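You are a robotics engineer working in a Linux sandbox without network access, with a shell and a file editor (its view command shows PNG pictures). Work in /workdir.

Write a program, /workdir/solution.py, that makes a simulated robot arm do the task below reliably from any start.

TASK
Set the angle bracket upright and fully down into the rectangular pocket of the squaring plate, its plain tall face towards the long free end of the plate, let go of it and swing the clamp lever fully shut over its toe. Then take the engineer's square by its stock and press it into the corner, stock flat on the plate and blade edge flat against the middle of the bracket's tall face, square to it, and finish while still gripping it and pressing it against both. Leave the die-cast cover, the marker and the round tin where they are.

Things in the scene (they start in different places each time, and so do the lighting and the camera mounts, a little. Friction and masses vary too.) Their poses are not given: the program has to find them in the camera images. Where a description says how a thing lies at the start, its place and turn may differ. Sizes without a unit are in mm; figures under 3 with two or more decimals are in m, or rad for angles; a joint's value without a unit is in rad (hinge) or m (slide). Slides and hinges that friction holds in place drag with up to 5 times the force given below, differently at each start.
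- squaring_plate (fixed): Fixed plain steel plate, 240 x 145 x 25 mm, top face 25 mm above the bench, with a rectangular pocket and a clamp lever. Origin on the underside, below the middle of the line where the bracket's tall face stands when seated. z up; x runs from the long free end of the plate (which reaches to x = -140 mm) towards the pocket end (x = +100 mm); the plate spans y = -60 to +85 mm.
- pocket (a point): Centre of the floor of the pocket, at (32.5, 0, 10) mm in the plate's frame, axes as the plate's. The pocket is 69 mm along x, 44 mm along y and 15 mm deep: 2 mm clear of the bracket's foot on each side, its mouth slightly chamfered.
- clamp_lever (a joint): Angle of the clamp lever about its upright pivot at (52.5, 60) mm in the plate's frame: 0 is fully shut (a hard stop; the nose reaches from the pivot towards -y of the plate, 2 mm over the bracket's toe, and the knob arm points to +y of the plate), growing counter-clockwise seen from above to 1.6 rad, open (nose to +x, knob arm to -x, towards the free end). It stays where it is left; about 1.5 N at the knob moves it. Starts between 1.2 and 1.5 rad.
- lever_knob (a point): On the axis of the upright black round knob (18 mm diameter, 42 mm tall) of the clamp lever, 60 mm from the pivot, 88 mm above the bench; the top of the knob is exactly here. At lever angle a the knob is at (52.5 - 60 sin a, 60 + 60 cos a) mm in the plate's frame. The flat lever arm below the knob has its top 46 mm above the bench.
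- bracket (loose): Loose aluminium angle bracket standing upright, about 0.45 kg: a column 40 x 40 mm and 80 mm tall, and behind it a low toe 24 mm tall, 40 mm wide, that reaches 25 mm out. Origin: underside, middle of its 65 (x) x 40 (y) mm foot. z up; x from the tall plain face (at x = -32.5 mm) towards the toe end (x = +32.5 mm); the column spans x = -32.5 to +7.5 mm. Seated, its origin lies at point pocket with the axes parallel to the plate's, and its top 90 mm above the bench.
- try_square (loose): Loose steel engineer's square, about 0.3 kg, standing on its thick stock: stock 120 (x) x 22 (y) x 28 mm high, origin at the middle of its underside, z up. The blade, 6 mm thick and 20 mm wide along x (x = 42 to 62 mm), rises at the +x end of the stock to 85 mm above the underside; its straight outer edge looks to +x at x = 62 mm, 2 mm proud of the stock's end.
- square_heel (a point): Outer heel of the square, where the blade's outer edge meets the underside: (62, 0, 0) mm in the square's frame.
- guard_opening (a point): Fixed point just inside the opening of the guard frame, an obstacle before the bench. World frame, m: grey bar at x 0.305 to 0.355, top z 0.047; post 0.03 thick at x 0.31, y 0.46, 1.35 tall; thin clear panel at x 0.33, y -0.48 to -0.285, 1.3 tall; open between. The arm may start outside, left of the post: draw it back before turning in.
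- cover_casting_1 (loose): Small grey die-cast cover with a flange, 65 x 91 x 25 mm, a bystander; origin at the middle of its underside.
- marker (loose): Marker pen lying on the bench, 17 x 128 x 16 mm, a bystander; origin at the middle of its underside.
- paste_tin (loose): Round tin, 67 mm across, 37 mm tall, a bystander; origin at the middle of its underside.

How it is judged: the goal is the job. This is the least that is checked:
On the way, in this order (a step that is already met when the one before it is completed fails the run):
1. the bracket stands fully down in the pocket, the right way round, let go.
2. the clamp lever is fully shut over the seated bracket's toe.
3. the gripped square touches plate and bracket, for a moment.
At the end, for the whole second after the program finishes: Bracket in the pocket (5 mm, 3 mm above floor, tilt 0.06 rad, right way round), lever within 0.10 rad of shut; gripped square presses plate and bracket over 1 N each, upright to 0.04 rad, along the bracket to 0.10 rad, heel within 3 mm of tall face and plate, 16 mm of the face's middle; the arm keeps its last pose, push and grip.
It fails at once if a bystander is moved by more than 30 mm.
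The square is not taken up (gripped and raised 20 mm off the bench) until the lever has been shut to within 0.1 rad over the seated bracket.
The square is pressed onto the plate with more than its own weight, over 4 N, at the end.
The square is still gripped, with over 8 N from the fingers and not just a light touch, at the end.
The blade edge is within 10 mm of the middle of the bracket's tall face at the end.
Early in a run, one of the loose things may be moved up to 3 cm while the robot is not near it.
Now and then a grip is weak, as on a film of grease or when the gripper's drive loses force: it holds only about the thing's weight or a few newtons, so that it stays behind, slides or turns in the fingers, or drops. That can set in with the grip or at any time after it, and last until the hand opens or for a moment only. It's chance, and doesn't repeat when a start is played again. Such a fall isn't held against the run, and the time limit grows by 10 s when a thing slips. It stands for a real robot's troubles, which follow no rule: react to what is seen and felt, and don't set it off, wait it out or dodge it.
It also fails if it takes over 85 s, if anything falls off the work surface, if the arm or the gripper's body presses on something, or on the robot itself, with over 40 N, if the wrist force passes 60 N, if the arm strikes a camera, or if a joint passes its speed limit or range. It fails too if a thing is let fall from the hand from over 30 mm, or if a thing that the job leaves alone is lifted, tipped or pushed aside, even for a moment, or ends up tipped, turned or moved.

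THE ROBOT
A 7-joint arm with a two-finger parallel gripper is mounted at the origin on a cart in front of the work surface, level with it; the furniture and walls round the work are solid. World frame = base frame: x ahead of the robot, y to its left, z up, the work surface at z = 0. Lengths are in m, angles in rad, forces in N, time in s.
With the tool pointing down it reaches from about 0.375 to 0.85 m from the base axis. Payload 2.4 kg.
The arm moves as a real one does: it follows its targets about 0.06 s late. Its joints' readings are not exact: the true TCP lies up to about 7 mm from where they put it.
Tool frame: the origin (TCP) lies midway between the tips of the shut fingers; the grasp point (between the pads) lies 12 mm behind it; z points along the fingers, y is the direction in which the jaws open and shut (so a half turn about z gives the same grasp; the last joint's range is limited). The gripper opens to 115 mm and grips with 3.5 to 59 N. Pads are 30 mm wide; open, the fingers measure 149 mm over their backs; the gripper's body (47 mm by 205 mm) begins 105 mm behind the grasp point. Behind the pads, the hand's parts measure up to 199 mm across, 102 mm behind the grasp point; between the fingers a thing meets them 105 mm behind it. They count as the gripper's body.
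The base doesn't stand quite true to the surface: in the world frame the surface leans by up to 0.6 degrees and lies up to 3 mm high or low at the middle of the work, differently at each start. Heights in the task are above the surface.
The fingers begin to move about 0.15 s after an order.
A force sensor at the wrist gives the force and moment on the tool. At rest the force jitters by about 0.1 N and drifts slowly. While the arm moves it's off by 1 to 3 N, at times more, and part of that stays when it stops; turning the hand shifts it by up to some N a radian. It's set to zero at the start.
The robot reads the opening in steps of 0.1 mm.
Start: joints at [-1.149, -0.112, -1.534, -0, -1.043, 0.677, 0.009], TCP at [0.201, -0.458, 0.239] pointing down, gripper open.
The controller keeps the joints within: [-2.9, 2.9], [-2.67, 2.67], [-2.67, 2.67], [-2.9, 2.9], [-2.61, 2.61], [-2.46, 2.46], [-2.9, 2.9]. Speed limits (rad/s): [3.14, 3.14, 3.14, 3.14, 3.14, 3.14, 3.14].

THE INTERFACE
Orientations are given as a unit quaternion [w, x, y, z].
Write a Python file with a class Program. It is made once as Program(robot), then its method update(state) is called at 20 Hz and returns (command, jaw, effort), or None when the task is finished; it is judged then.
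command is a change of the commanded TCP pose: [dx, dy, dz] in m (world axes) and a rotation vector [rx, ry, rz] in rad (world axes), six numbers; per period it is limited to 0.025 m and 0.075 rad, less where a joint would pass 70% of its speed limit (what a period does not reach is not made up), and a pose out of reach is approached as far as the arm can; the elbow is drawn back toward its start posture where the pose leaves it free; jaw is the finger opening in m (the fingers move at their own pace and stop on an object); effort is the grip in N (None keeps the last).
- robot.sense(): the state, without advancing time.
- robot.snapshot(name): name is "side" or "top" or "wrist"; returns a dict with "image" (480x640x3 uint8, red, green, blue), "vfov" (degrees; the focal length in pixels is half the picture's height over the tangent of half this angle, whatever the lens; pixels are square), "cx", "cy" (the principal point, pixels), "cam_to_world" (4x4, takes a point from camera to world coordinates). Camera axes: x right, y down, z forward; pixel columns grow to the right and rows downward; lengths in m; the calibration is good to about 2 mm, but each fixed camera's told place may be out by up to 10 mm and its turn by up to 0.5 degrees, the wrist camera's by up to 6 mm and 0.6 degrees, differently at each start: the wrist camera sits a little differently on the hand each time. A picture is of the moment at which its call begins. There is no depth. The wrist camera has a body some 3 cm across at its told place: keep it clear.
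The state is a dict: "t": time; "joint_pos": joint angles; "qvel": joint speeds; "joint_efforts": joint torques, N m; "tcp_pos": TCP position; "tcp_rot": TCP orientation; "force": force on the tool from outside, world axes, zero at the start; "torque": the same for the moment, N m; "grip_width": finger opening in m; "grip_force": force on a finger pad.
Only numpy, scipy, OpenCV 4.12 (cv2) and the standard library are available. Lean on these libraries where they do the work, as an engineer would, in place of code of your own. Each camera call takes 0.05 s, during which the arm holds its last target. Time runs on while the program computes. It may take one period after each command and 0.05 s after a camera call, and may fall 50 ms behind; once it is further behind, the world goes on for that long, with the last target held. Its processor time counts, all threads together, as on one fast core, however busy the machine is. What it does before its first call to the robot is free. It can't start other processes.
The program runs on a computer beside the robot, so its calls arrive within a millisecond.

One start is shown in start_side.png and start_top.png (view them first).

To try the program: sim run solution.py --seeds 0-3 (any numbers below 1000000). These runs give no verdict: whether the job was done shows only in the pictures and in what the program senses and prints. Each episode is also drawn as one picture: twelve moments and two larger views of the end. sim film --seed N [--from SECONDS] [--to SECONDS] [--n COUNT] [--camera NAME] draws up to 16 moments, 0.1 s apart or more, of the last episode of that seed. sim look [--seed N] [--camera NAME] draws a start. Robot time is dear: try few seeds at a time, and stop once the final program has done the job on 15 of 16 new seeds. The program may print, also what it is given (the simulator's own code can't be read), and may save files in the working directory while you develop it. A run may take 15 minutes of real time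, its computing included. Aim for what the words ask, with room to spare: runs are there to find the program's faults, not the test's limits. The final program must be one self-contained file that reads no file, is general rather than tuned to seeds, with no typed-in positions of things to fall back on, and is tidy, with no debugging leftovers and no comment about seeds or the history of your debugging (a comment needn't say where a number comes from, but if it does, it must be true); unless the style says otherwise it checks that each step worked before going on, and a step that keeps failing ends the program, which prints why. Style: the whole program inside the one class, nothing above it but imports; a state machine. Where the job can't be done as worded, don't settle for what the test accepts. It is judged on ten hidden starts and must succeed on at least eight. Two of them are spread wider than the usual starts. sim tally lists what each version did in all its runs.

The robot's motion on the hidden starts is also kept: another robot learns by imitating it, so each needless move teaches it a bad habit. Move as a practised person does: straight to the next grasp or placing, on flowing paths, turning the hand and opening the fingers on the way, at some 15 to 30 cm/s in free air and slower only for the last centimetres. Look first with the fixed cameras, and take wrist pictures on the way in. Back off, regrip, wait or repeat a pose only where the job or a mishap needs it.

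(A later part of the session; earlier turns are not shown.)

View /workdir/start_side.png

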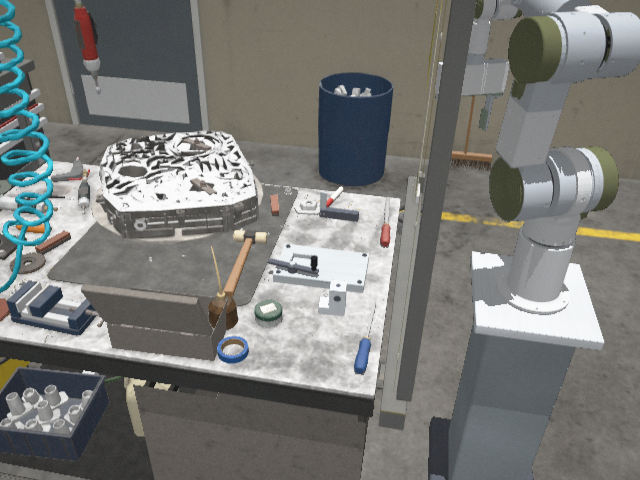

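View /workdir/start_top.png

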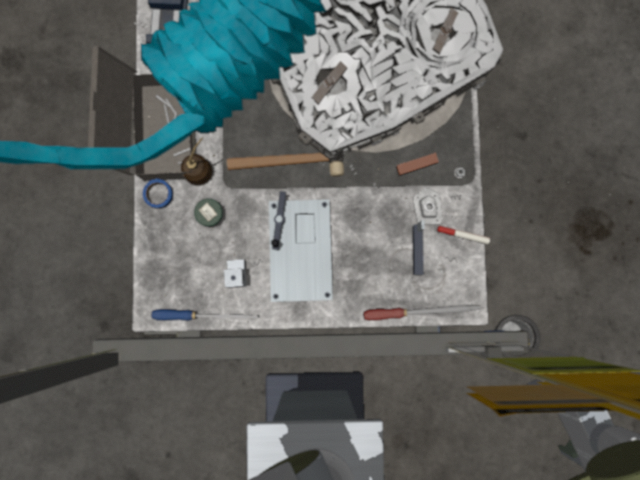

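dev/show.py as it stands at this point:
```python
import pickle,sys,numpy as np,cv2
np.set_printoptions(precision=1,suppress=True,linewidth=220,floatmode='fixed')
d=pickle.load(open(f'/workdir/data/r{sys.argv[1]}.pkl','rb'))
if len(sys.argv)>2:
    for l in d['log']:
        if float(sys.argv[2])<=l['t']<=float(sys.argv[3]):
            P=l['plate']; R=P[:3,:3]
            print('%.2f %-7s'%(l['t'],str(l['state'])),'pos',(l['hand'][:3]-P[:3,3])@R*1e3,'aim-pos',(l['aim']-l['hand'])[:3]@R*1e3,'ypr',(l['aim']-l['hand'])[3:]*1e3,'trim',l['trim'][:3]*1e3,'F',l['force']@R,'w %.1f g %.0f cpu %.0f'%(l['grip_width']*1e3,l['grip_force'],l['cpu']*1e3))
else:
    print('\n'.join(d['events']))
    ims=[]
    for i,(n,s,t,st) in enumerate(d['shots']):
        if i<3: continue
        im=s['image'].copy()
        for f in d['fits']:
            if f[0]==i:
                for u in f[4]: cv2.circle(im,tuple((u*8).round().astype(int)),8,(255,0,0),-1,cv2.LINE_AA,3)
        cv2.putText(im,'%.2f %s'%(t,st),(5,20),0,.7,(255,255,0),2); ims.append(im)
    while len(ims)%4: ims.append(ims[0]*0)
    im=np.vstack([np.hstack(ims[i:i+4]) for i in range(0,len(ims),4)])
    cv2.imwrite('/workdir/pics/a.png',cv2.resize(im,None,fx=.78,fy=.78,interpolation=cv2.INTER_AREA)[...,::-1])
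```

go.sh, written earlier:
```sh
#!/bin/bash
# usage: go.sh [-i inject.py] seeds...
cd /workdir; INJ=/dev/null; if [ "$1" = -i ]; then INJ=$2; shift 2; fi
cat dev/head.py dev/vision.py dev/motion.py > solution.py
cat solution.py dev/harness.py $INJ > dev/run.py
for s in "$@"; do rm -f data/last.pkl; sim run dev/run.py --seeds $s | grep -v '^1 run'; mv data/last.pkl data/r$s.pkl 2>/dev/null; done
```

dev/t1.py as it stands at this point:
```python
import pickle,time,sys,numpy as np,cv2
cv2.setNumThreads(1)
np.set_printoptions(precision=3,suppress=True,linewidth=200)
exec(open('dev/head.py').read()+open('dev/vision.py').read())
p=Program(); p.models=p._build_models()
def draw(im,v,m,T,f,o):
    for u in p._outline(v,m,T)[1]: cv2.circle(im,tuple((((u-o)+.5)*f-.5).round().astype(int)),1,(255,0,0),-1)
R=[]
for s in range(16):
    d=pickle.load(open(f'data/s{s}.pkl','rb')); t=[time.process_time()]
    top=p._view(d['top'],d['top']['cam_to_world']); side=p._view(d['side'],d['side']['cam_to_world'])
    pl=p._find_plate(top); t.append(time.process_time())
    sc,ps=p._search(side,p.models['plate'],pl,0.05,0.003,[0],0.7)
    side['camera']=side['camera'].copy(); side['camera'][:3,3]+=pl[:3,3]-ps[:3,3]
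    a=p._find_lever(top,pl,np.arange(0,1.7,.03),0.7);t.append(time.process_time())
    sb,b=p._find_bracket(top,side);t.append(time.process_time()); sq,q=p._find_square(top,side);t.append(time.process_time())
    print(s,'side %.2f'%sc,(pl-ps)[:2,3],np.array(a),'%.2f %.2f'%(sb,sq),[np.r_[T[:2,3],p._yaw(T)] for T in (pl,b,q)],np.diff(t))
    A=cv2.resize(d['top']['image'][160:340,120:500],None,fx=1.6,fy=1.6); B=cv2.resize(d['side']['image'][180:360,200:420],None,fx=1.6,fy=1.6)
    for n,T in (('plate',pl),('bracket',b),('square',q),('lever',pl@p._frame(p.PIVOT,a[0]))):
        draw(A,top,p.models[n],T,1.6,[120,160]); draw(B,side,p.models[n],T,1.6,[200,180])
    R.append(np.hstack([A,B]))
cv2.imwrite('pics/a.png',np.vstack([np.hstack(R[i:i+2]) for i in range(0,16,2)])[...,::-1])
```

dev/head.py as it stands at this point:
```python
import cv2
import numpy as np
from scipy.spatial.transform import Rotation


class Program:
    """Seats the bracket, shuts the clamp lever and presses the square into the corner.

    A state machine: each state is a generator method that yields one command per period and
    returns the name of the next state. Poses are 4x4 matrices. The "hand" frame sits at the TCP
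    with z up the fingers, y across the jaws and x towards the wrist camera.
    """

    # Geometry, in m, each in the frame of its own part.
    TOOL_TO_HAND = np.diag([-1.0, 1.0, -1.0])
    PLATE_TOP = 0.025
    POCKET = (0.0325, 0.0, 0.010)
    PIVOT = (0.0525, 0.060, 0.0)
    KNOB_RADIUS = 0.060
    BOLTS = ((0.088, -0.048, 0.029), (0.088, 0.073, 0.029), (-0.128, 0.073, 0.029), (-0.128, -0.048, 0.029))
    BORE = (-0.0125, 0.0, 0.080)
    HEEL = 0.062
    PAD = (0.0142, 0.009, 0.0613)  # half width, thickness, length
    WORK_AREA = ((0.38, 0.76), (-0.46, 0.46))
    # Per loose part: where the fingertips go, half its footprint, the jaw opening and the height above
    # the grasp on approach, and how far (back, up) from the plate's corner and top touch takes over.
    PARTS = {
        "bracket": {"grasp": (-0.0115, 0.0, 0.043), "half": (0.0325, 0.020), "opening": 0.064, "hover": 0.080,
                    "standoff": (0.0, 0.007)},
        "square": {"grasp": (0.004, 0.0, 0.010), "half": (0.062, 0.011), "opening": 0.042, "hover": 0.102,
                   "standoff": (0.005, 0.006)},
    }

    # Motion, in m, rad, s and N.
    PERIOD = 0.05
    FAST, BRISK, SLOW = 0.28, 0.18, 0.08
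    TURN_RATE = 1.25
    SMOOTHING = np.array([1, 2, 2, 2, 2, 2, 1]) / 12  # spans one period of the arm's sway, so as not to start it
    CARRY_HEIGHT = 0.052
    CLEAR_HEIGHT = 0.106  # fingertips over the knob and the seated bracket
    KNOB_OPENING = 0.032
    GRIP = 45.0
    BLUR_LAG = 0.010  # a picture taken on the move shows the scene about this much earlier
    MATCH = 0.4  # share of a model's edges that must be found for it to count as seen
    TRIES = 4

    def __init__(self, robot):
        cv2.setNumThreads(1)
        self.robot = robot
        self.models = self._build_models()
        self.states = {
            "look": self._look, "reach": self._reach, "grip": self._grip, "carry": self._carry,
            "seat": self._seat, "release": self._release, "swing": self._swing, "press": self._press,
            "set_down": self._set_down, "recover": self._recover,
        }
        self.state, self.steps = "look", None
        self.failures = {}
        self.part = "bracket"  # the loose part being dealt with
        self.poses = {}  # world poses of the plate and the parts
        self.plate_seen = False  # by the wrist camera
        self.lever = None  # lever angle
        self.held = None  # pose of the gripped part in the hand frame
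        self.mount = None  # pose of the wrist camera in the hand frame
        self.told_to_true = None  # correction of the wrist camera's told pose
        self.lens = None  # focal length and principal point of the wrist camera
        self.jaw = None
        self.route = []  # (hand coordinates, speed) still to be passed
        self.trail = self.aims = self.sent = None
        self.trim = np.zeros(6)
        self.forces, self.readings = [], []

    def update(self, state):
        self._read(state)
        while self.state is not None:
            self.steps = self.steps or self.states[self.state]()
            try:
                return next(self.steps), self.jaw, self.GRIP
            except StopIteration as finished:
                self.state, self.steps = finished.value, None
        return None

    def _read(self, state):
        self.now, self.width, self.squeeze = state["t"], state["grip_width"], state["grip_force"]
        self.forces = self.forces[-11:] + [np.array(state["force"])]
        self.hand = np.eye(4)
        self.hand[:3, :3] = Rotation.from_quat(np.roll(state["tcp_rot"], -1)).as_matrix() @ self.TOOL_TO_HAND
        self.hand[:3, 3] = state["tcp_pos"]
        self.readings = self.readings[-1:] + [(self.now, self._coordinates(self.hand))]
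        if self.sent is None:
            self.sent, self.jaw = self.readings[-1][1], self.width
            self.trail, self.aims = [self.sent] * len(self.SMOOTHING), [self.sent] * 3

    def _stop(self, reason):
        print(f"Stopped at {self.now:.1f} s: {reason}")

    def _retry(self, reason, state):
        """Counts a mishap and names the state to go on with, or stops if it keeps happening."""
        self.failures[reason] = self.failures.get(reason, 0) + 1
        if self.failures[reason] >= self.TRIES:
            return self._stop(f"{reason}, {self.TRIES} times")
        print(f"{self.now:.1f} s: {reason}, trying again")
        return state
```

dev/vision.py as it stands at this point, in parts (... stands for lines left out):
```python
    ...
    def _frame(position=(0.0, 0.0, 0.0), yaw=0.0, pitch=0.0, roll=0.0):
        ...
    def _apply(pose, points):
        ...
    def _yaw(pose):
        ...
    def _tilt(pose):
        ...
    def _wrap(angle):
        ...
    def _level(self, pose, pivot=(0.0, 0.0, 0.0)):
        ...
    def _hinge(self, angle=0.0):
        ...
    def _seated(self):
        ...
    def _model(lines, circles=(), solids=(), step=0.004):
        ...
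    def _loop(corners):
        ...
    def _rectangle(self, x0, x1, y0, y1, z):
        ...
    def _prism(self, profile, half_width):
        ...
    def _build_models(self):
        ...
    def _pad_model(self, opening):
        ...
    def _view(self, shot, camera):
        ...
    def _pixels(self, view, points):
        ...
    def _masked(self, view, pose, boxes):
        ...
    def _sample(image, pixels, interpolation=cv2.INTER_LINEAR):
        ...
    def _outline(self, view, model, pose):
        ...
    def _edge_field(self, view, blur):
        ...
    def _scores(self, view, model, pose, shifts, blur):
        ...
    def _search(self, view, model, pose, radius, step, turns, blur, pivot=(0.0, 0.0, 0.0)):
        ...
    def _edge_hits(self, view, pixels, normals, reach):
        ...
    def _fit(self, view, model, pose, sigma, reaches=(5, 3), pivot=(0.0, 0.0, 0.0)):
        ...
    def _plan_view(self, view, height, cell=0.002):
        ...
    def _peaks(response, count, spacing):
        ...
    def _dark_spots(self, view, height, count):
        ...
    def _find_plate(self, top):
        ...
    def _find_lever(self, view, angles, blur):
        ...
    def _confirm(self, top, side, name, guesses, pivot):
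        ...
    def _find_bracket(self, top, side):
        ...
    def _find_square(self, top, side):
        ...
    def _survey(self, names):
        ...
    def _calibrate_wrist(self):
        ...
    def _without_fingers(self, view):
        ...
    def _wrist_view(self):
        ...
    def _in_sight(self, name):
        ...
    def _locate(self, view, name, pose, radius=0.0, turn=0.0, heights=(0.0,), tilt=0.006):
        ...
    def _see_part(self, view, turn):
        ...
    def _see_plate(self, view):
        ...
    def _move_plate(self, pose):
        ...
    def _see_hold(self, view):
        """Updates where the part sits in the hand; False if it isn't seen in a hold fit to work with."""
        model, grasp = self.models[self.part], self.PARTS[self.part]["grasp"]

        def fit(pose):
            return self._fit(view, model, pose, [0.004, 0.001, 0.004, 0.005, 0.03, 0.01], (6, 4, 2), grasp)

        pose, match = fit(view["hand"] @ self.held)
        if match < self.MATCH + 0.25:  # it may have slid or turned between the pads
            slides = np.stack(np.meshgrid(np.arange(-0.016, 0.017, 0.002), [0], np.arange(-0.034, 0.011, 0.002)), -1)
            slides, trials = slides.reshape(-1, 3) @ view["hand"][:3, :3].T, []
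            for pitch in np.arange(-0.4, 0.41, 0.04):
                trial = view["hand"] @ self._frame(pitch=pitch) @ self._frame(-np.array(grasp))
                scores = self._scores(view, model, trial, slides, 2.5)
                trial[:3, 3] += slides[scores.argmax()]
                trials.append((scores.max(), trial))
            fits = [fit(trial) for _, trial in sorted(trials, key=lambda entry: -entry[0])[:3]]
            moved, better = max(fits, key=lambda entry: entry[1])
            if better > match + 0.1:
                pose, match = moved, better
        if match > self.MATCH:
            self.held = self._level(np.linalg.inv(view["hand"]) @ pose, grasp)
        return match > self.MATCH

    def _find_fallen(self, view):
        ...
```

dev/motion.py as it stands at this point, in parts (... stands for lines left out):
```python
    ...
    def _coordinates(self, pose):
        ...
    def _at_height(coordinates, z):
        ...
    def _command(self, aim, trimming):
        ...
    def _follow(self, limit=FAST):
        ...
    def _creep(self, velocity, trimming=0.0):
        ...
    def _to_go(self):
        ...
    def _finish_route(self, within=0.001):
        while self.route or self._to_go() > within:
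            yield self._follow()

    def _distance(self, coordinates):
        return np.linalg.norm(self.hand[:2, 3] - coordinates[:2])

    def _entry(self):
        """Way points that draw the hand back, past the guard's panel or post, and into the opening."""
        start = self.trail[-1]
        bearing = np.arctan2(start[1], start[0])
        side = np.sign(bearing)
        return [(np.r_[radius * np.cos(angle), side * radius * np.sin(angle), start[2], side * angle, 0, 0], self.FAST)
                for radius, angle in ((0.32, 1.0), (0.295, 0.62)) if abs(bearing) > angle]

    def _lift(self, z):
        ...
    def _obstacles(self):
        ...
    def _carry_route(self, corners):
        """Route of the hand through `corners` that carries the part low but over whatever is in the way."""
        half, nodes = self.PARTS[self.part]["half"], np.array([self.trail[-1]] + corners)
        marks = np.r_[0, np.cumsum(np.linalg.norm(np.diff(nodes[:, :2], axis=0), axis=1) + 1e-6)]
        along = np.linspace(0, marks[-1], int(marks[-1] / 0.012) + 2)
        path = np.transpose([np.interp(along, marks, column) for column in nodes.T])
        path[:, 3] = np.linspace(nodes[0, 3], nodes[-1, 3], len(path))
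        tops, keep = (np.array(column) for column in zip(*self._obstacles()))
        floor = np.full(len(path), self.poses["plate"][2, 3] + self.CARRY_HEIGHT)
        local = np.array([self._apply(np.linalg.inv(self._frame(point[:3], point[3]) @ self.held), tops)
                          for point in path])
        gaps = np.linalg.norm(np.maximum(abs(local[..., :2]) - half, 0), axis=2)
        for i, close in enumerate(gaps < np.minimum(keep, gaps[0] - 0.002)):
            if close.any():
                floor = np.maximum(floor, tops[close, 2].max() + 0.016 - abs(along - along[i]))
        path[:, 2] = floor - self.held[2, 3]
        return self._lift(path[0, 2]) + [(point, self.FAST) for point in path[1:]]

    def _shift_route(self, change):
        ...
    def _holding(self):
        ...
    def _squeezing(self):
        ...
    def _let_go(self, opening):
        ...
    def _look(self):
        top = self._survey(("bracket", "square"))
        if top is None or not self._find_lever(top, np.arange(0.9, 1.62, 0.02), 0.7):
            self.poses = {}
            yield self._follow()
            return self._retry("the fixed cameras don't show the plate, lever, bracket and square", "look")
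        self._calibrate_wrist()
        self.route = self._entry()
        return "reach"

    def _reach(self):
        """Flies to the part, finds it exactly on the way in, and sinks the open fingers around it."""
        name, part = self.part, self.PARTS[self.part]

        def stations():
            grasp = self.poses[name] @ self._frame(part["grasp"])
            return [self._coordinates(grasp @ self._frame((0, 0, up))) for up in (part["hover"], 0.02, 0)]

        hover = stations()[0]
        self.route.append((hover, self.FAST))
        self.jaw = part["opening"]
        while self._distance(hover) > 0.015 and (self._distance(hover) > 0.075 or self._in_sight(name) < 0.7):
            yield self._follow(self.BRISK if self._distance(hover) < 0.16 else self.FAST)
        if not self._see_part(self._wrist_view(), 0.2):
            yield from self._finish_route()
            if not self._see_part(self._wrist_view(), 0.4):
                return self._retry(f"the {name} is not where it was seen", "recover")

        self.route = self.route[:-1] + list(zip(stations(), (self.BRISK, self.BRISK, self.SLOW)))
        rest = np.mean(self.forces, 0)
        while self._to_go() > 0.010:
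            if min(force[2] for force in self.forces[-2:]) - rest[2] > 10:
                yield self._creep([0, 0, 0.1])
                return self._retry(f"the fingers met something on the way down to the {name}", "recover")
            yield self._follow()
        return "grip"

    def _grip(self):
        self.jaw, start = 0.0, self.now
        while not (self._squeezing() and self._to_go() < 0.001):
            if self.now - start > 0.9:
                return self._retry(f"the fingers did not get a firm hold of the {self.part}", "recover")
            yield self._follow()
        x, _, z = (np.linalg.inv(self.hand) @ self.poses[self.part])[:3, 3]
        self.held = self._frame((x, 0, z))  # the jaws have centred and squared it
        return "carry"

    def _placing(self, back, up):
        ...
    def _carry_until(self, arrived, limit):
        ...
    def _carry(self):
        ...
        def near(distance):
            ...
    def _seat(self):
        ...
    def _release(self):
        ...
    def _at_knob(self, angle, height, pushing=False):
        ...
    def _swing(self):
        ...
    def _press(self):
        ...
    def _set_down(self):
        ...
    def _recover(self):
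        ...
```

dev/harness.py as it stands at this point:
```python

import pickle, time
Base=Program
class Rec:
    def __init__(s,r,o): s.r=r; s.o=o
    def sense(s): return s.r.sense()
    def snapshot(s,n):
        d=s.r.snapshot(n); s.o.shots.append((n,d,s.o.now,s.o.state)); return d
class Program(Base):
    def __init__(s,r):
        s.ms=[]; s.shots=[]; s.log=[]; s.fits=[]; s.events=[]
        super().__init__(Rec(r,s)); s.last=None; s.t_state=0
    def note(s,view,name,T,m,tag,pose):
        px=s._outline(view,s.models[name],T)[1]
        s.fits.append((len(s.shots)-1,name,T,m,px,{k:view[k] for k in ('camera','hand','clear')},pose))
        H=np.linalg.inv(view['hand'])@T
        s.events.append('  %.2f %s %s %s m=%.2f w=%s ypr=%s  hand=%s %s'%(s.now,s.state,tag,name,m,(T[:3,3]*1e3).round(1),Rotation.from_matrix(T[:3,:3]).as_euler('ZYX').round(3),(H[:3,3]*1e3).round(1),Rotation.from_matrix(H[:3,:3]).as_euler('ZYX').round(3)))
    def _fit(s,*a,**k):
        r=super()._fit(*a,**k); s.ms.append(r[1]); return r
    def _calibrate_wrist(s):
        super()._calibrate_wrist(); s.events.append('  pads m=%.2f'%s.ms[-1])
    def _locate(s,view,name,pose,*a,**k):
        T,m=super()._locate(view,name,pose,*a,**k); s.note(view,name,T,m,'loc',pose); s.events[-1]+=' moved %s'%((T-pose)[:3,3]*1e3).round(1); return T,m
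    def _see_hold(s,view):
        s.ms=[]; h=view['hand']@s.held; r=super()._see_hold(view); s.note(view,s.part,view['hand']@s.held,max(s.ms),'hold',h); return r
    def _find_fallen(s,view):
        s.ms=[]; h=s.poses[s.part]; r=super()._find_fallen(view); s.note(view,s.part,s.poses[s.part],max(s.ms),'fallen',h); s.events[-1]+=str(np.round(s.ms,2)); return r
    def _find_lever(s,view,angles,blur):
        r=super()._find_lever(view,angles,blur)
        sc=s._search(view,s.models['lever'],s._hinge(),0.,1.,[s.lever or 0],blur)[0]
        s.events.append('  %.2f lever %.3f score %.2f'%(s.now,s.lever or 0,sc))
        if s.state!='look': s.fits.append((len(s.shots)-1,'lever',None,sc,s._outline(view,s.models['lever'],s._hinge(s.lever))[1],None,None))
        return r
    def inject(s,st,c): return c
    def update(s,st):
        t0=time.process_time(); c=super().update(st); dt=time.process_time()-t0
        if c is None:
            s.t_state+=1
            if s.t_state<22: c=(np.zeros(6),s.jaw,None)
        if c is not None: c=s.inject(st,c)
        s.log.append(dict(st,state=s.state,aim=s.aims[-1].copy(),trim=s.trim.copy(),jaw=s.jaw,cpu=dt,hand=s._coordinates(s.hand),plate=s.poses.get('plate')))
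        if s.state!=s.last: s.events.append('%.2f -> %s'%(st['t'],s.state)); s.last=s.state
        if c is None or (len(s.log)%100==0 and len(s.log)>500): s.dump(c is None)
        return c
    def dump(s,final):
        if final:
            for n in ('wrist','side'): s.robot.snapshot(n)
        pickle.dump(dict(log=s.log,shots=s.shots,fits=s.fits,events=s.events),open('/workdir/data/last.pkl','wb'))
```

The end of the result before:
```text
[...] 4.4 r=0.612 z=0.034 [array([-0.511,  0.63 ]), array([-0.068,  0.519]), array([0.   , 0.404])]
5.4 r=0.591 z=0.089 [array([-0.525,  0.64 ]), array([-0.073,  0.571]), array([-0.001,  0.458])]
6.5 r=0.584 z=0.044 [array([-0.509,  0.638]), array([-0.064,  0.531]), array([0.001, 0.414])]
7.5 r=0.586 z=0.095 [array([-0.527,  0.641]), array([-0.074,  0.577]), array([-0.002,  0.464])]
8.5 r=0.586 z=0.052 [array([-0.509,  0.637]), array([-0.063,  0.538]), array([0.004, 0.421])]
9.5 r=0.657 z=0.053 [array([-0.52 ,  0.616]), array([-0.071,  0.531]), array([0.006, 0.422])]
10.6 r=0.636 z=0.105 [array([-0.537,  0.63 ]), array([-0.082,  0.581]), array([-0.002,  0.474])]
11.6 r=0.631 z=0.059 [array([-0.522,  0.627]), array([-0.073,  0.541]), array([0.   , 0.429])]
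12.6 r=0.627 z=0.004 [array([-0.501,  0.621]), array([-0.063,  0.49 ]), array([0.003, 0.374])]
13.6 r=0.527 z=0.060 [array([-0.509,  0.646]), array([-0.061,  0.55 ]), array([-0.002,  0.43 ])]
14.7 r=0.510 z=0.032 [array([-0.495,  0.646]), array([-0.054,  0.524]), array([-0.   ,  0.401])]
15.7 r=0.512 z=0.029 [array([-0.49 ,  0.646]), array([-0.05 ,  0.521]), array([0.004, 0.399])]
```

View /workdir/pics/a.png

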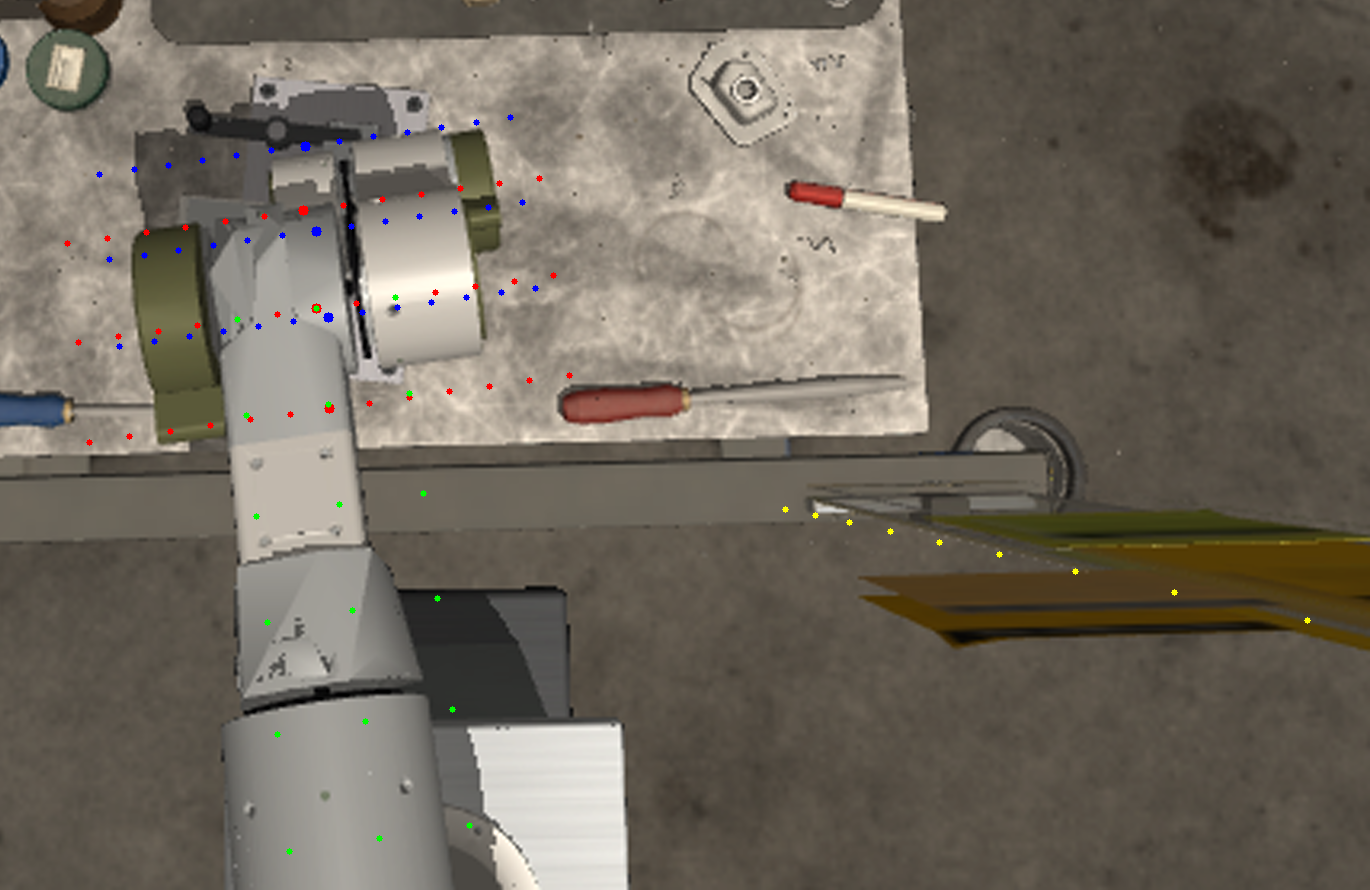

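```bash
cd /workdir; python3 - <<'E'
s=open('dev/head.py').read()
s=s.replace('''    WORK_AREA =''','''    # The guard's panel and post seen from above, and the arm's wrist housings and forearm as boxes
    # ((behind, right), (ahead, left)) about the wrist, which is WRIST above the TCP.
    GUARD = np.array([(0.33, y) for y in np.linspace(-0.285, -0.48, 14)] + [(0.31, 0.445)])
    ARM = np.array([((-0.04, -0.12), (0.04, 0.04)), ((-0.115, -0.10), (0.0, 0.075)), ((-0.5, -0.035), (0.0, 0.035))])
    WRIST = 0.37
    WORK_AREA =''')
s=s.replace("        self.held = None ","        self.lean = np.eye(4)  # tilt of the hand against the part it takes\n        self.held = None ")
open('dev/head.py','w').write(s)
s=open('dev/vision.py').read()
s=s.replace('''trial = view["hand"] @ self._frame(pitch=pitch) @ self._frame(-np.array(grasp))''','''trial = upright @ self._frame(pitch=pitch) @ self._frame(-np.array(grasp))''')
s=s.replace('''@ view["hand"][:3, :3].T, []''','''@ upright[:3, :3].T, []''')
s=s.replace('''            self.held = self._level(np.linalg.inv(view["hand"]) @ pose, grasp)''','''            self.held = self.lean.T @ self._level(np.linalg.inv(upright) @ pose, grasp)''')
s=s.replace('''self.PARTS[self.part]["grasp"]

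        def fit''','''self.PARTS[self.part]["grasp"]
        upright = view["hand"] @ self.lean.T

        def fit''')
open('dev/vision.py','w').write(s)
s=open('dev/motion.py').read()
a=s.index("    def _entry"); b=s.index("    def _lift")
s=s[:a]+'''    def _guard_gap(self, points):
        """Least distance between the arm and the guard on the path through these hand coordinates."""
        path = np.vstack([np.linspace(a, b, 25) for a, b in zip(points, points[1:])])
        wrists = (path[:, :3] + Rotation.from_euler("ZYX", path[:, 3:]).apply([0, 0, self.WRIST]))[:, :2]
        ahead = wrists / np.linalg.norm(wrists, axis=1, keepdims=True)
        axes = np.stack([ahead, ahead[:, ::-1] * [-1, 1]], 1)
        local = np.einsum("nij,ngj->ngi", axes, self.GUARD - wrists[:, None])[:, :, None]
        return np.linalg.norm(local - np.clip(local, self.ARM[:, 0], self.ARM[:, 1]), axis=-1).min()

    def _entry(self, goal):
        """Way points that draw the hand back, past the guard, and through its opening towards `goal`."""
        start = self.trail[-1]
        bearing = np.arctan2(start[1], start[0])

        def gate(radius, angle, share):
            """The wrist at these polar coordinates, the hand `share` of the way to its final height and turn."""
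            point = (1 - share) * np.r_[start[:3], np.sign(bearing) * angle, 0, 0] + share * goal
            lever = Rotation.from_euler("ZYX", point[3:]).apply([0, 0, self.WRIST])
            point[:2] = radius * np.array([np.cos(angle), np.sign(bearing) * np.sin(angle)]) - lever[:2]
            return point

        back = [gate(radius, angle, 0) for radius, angle in ((0.32, 1.0), (0.295, 0.62)) if abs(bearing) > angle]
        for through in ([], [gate(0.40, 0.33, 0.4)], [gate(0.40, 0.33, 0.35), gate(0.57, 0.37, 0.8)]):
            if self._guard_gap(([start] + back)[-1:] + through + [goal]) > 0.025:
                break
        return [(point, self.FAST) for point in back + through]

    def _approach(self):
        """Hand coordinates over, just above and at the part's grasp.

        Where the wrist would come near the guard, the hand leans forward to carry it clear.
        """
        part = self.PARTS[self.part]
        grasp = self.poses[self.part] @ self._frame(part["grasp"])
        place = self.poses["plate"] @ self._frame((0.02 if self.part == "bracket" else -0.07, 0, 0))
        for pitch in (0.0, 0.1, 0.2, 0.3):
            self.lean = self._frame(pitch=pitch)
            if self._guard_gap([self._coordinates(pose @ self.lean) for pose in (grasp, place)]) > 0.028:
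                break
        return [self._coordinates(grasp @ self._frame((0, 0, up)) @ self.lean) for up in (part["hover"], 0.02, 0)]

'''+s[b:]
s=s.replace("self.route = self._entry()","self.route = self._entry(self._approach()[0])")
a=s.index("        def stations():"); b=s.index("        self.route.append((hover, self.FAST))")
s=s[:a].rstrip()+"\n        hover = self._approach()[0]\n"+s[b:]
s=s.replace("zip(stations(),","zip(self._approach(),")
s=s.replace('''        x, _, z = (np.linalg.inv(self.hand) @ self.poses[self.part])[:3, 3]
        self.held = self._frame((x, 0, z))''','''        x, _, z = (self.lean @ np.linalg.inv(self.hand) @ self.poses[self.part])[:3, 3]
        self.held = self.lean.T @ self._frame((x, 0, z))''')
s=s.replace("floor - self.held[2, 3]","floor + np.linalg.inv(self.held)[2, 3]")
s=s.replace("self._frame(point[:3], point[3]) @ self.held), tops)","self._frame(point[:3], *point[3:]) @ self.held), tops)")
open('dev/motion.py','w').write(s)
s=open('dev/harness.py').read()
s=s.replace("        pickle.dump(","""            H=[l['hand'] for l in s.log]
            print('min guard gap %.3f'%s._guard_gap(H), 'lean %.2f'%np.arcsin(s.lean[0,2]), 'max cpu %.0f ms'%(1e3*max(l['cpu'] for l in s.log[1:])))
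        pickle.dump(""")
open('dev/harness.py','w').write(s)
E
dev/go.sh 9 4 6; for s in 9 6 4; do python3 dev/show.py $s; done
```

View /workdir/pics/a.png

```text
seed 9: ran (17.37 s, 0.17 s of it while the program computed)
  peaks (forces smoothed over 0.04 s; joint_speed as a share of its limit): {'wrist_N': 20.06, 'joint_speed': 0.43}
  printed:
    Done at 14.9 s: the square is pressed on the bracket with 14 N and on the plate with 14 N
    min guard gap 0.017 lean 0.00 max cpu 47 ms
seed 9 drawn, picture: /workdir/pics/film_30_9.png
seed 4: stopped at 4.24 s: the force at the wrist passed 60 N (4.24 s, 0.15 s of it while the program computed)
  peaks (forces smoothed over 0.04 s; joint_speed as a share of its limit): {'wrist_N': 60.65, 'joint_speed': 0.3}
seed 4 drawn, picture: /workdir/pics/film_31_4.png
seed 6: ran (17.95 s, 0.15 s of it while the program computed)
  peaks (forces smoothed over 0.04 s; joint_speed as a share of its limit): {'wrist_N': 19.42, 'joint_speed': 0.43}
  printed:
    Done at 15.5 s: the square is pressed on the bracket with 13 N and on the plate with 12 N
    min guard gap 0.016 lean 0.00 max cpu 78 ms
seed 6 drawn, picture: /workdir/pics/film_32_6.png
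  0.00 lever 1.360 score 0.73
  pads m=0.95
0.00 -> reach
  2.47 reach loc bracket m=0.76 w=[ 486.  -183.1  -10.7] ypr=[-0.617  0.003 -0.004]  hand=[  52.8    3.8 -183.8] [-0.097  0.006 -0.003] moved [-27.6  16.8 -10.7]
3.77 -> grip
4.17 -> carry
  5.52 carry hold bracket m=0.79 w=[601.8  -8.1  47.5] ypr=[-0.111 -0.003 -0.   ]  hand=[  9.2   0.1 -42. ] [ 0.  0. -0.]
  5.52 carry loc plate m=0.56 w=[575.   20.4  -6.3] ypr=[-0.017  0.     0.001]  hand=[-20.8  25.4 -95.7] [0.094 0.003 0.002] moved [-16.6  -5.    4.4]
  6.02 carry hold bracket m=0.75 w=[606.4  20.4  31.8] ypr=[-0.018  0.004  0.001]  hand=[  9.4  -0.  -41.5] [-0.001  0.     0.   ]
  6.02 carry loc plate m=0.59 w=[576.   20.9  -4.8] ypr=[-0.013  0.006 -0.001]  hand=[-20.7  -0.1 -78.2] [ 0.004  0.002 -0.002] moved [1.1 0.6 1.5]
6.02 -> seat
6.97 -> release
  7.22 release loc bracket m=0.73 w=[608.9  19.2   2. ] ypr=[-0.007  0.01  -0.009]  hand=[  6.8  -1.1 -41.2] [ 0.005  0.016 -0.008] moved [ 0.3 -1.3  0.5]
  7.22 lever 1.380 score 0.32
7.22 -> swing
  9.87 lever 0.000 score 0.53
10.27 -> reach
  10.92 reach loc square m=0.76 w=[583.2 268.1  -8. ] ypr=[-0.086  0.005  0.001]  hand=[ -56.1   36.5 -112.6] [ 0.485  0.014 -0.003] moved [5.1 0.6 0.6]
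11.92 -> grip
12.32 -> carry
  14.07 carry hold square m=0.73 w=[504.3  22.3  28.2] ypr=[-0.011 -0.001 -0.001]  hand=[ -5.5   0.1 -11.3] [0.001 0.    0.   ]
14.07 -> press
14.92 -> None
  0.00 lever 1.460 score 0.69
  pads m=0.94
0.00 -> reach
  2.65 reach loc bracket m=0.83 w=[ 525.9 -231.3   -9. ] ypr=[0.705 0.    0.004]  hand=[  22.   -58.8 -165.8] [0.358 0.001 0.001] moved [-7.7  4.8 -9. ]
3.65 -> grip
4.05 -> carry
  5.45 carry hold bracket m=0.78 w=[596.8 -28.3  51.7] ypr=[ 0.083 -0.008  0.   ]  hand=[ 12.6   0.2 -41.4] [0.009 0.    0.   ]
  5.45 carry loc plate m=0.75 w=[565.9  10.6  -2.4] ypr=[-0.046  0.007  0.002]  hand=[-15.8  41.3 -95.3] [-0.119  0.014  0.001] moved [-6.9  1.6  6.6]
  5.95 carry hold bracket m=0.79 w=[600.8   7.8  39.6] ypr=[-0.043 -0.007 -0.002]  hand=[ 12.8   0.  -41.2] [0.01 0.   0.  ]
  5.95 carry loc plate m=0.74 w=[567.5  12.3  -1.4] ypr=[-0.05   0.005  0.   ]  hand=[-21.    2.8 -81.9] [0.003 0.012 0.002] moved [1.6 1.7 1. ]
5.95 -> seat
6.95 -> release
  7.20 release loc bracket m=0.79 w=[600.9  11.5   5.5] ypr=[-0.05   0.01  -0.003]  hand=[ 11.8   0.3 -38.9] [ 0.01   0.014 -0.004] moved [1.  0.8 0.2]
  7.20 lever 1.460 score 0.46
7.20 -> swing
  9.95 lever 0.000 score 0.62
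10.40 -> reach
  11.30 reach loc square m=0.80 w=[544.3 346.9  -2.6] ypr=[-0.08   0.008  0.001]  hand=[ -44.7   43.4 -111.6] [ 0.297  0.013 -0.   ] moved [ 1.6 -4.6  2.2]
12.20 -> grip
12.60 -> carry
  14.60 carry hold square m=0.78 w=[496.1  17.4  31.2] ypr=[-0.045 -0.001  0.001]  hand=[ -6.1   0.1 -12.1] [0.005 0.    0.   ]
14.60 -> press
15.50 -> None
Traceback (most recent call last):
  File "/workdir/dev/show.py", line 3, in <module>
    d=pickle.load(open(f'/workdir/data/r{sys.argv[1]}.pkl','rb'))
                  ~~~~^^^^^^^^^^^^^^^^^^^^^^^^^^^^^^^^^^^^^^^^^^
FileNotFoundError: [Errno 2] No such file or directory: '/workdir/data/r4.pkl'
```

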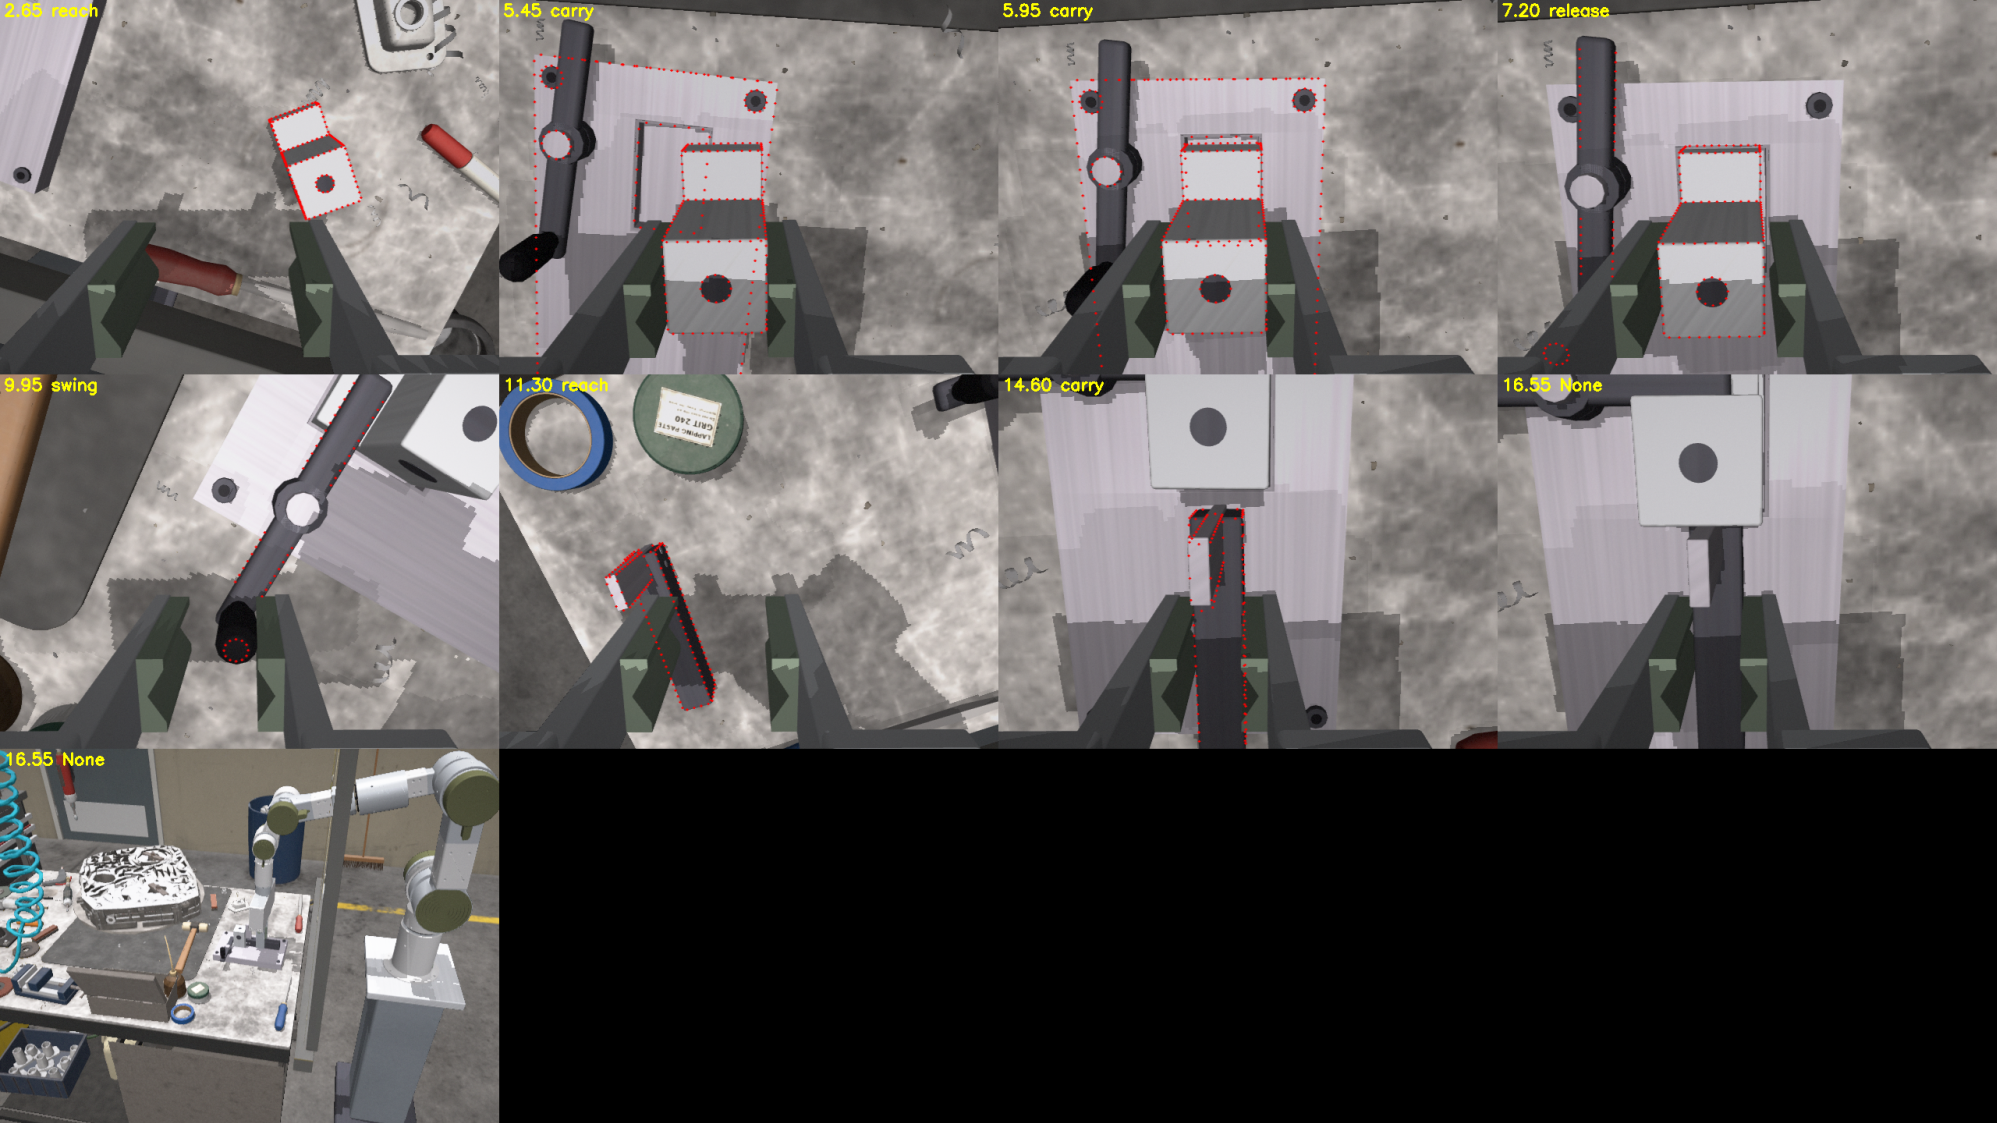

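```bash
cd /workdir; sim film --seed 4 --from 3.1 --to 4.24 --n 9 --camera wrist; sed -i 's/if c is None or (len(s.log)%100==0 and len(s.log)>500)/if c is None or (len(s.log)%3==0 and dt<0.005)/' dev/harness.py; dev/go.sh 4; python3 dev/show.py 4
```

View /workdir/pics/a.png

```text
picture: /workdir/pics/part_2_4.png
seed 4: stopped at 4.25 s: the force at the wrist passed 60 N (4.25 s, 0.16 s of it while the program computed)
  peaks (forces smoothed over 0.04 s; joint_speed as a share of its limit): {'wrist_N': 60.59, 'joint_speed': 0.3}
seed 4 drawn, picture: /workdir/pics/film_33_4.png
  0.00 lever 1.400 score 0.75
  pads m=0.90
0.00 -> reach
  3.51 reach loc bracket m=0.81 w=[624.4 252.1  -8.7] ypr=[ 0.113  0.007 -0.005]  hand=[  53.1   53.8 -141.4] [ 0.189  0.003 -0.004] moved [-0.1 -3.9 -8.7]
```

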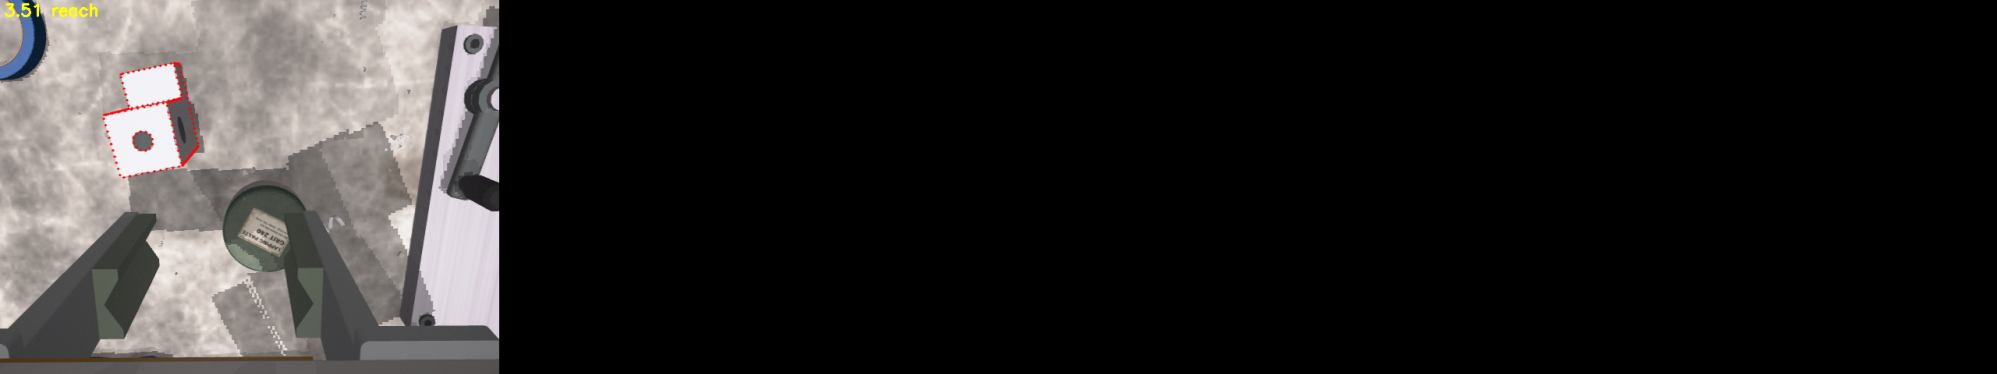

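View /workdir/pics/part_2_4.png

```bash
cd /workdir; python3 dev/show.py 4 3.4 5 | cut -c1-175;  sim film --seed 4 --from 0.3 --to 4.24 --n 12 --camera top
```

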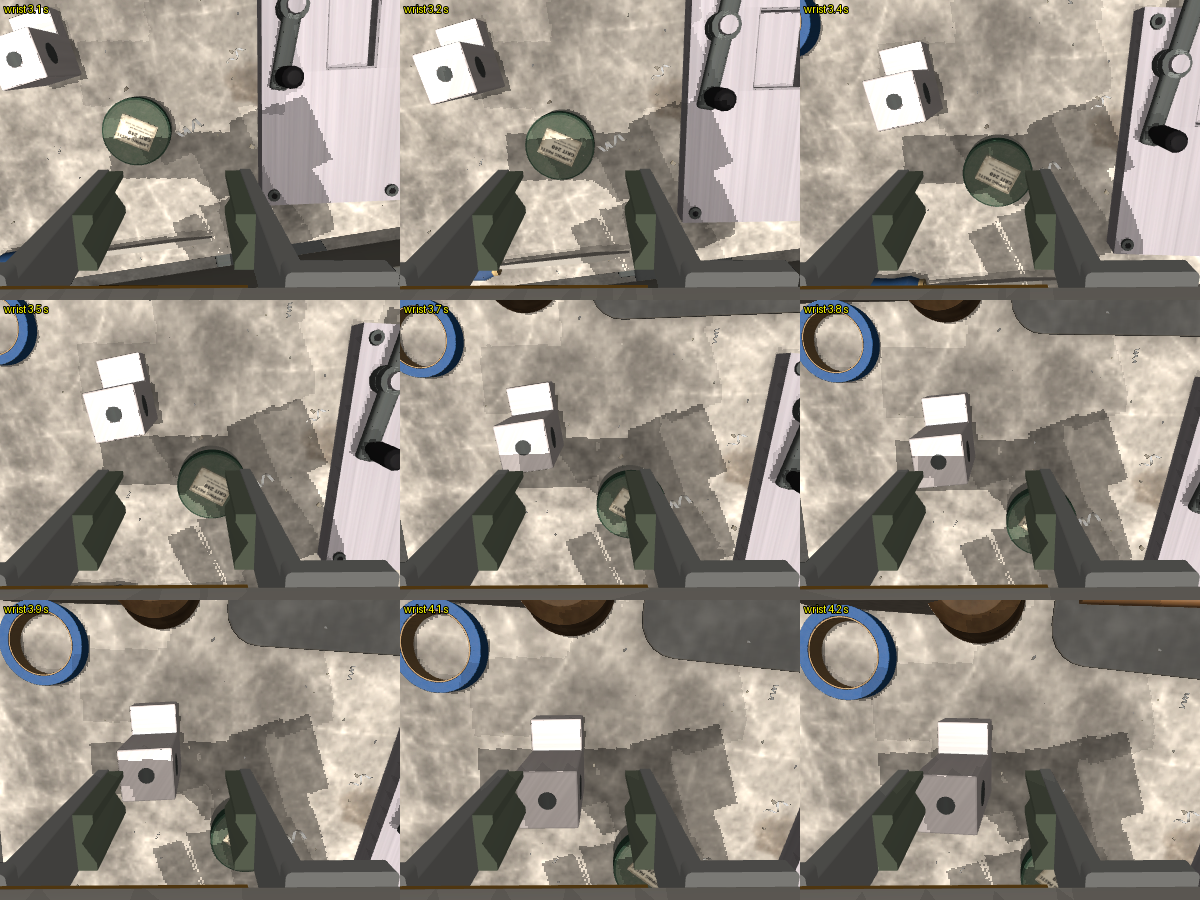

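```text
3.41 reach   pos [-28.5 216.9 136.3] aim-pos [10.9 18.3 -0.4] ypr [23.7 -3.2  1.7] trim [-0.3  1.3 -4.4] F [ 3.9 -0.6  0.2] w 63.9 g 0 cpu 1
3.46 reach   pos [-23.4 224.6 134.3] aim-pos [10.6 17.9 -0.2] ypr [23.2 -3.4  1.8] trim [-0.3  1.3 -4.4] F [ 4.4 -1.3 -0.8] w 63.9 g 0 cpu 0
3.51 reach   pos [-18.6 231.8 141.3] aim-pos [10.7 17.9 -0.5] ypr [26.1 -3.7  2.0] trim [-0.2  1.3 -4.4] F [ 2.2 -0.8  1.0] w 63.9 g 0 cpu 55
3.61 reach   pos [-12.0 242.4 137.4] aim-pos [ 9.1 14.4  1.0] ypr [30.5 -2.7  0.8] trim [-0.2  1.3 -4.3] F [ 4.4  2.6 -2.2] w 63.9 g 0 cpu 0
3.66 reach   pos [-11.9 243.5 137.9] aim-pos [13.9 20.1 -2.4] ypr [ 45.5 -11.3   6.3] trim [-0.2  1.4 -4.3] F [-1.7 -4.9 -1.0] w 63.9 g 0 cpu 0
3.71 reach   pos [ -3.2 252.9 137.9] aim-pos [ 9.9 16.8 -6.0] ypr [54.3 -1.3  1.2] trim [-0.2  1.4 -4.3] F [4.5 0.2 2.2] w 63.9 g 0 cpu 0
3.76 reach   pos [  2.8 261.6 135.4] aim-pos [ 7.9 13.2 -8.1] ypr [56.2  2.1 -0.8] trim [-0.2  1.4 -4.3] F [3.5 0.8 1.4] w 63.9 g 0 cpu 0
3.81 reach   pos [  7.0 267.3 131.0] aim-pos [ 7.0 11.3 -9.7] ypr [55.0 -0.0  0.2] trim [-0.2  1.4 -4.3] F [ 3.1 -0.9  0.7] w 63.9 g 0 cpu 0
3.86 reach   pos [ 10.9 272.1 125.6] aim-pos [  5.5   9.2 -11.1] ypr [49.6 -1.4  0.8] trim [-0.2  1.4 -4.2] F [ 3.2 -0.8  1.0] w 63.9 g 0 cpu 0
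3.91 reach   pos [ 14.0 276.3 119.5] aim-pos [  3.8   6.9 -12.6] ypr [38.3 -1.9  0.9] trim [-0.2  1.5 -4.2] F [ 2.9 -0.7 -0.5] w 63.9 g 0 cpu 0
3.96 reach   pos [ 15.5 278.7 112.6] aim-pos [  3.0   5.2 -14.2] ypr [24.1 -4.9  1.8] trim [-0.2  1.5 -4.2] F [ 3.4 -0.7 -0.5] w 63.9 g 0 cpu 1
4.01 reach   pos [ 16.2 279.9 104.9] aim-pos [  2.5   4.2 -15.3] ypr [12.0 -7.8  2.6] trim [-0.2  1.5 -4.1] F [ 2.9 -1.3 -1.4] w 63.9 g 0 cpu 0
4.06 reach   pos [ 18.5 281.6  97.6] aim-pos [  0.2   2.4 -16.6] ypr [ 5.3 -4.7  1.6] trim [-0.2  1.5 -4.1] F [ 3.0 -0.5 -1.3] w 63.9 g 0 cpu 0
4.11 reach   pos [ 20.9 283.2  90.8] aim-pos [ -2.3   0.9 -17.5] ypr [3.0 1.2 0.1] trim [-0.2  1.5 -4.1] F [ 4.0 -0.2 -0.3] w 63.9 g 0 cpu 0
4.16 reach   pos [ 21.1 285.9  85.6] aim-pos [ -2.5  -1.8 -19.1] ypr [ 0.5  2.4 -5.7] trim [-0.2  1.5 -4.1] F [-6.9  6.1 35.7] w 63.9 g 19 cpu 0
4.21 reach   pos [ 23.2 286.8  85.6] aim-pos [ -4.5  -2.7 -14.1] ypr [-1.4  8.9 -4.4] trim [-0.2  1.5 -4.1] F [-4.8 -5.2 47.9] w 63.9 g 23 cpu 0
picture: /workdir/pics/part_3_4.png
```

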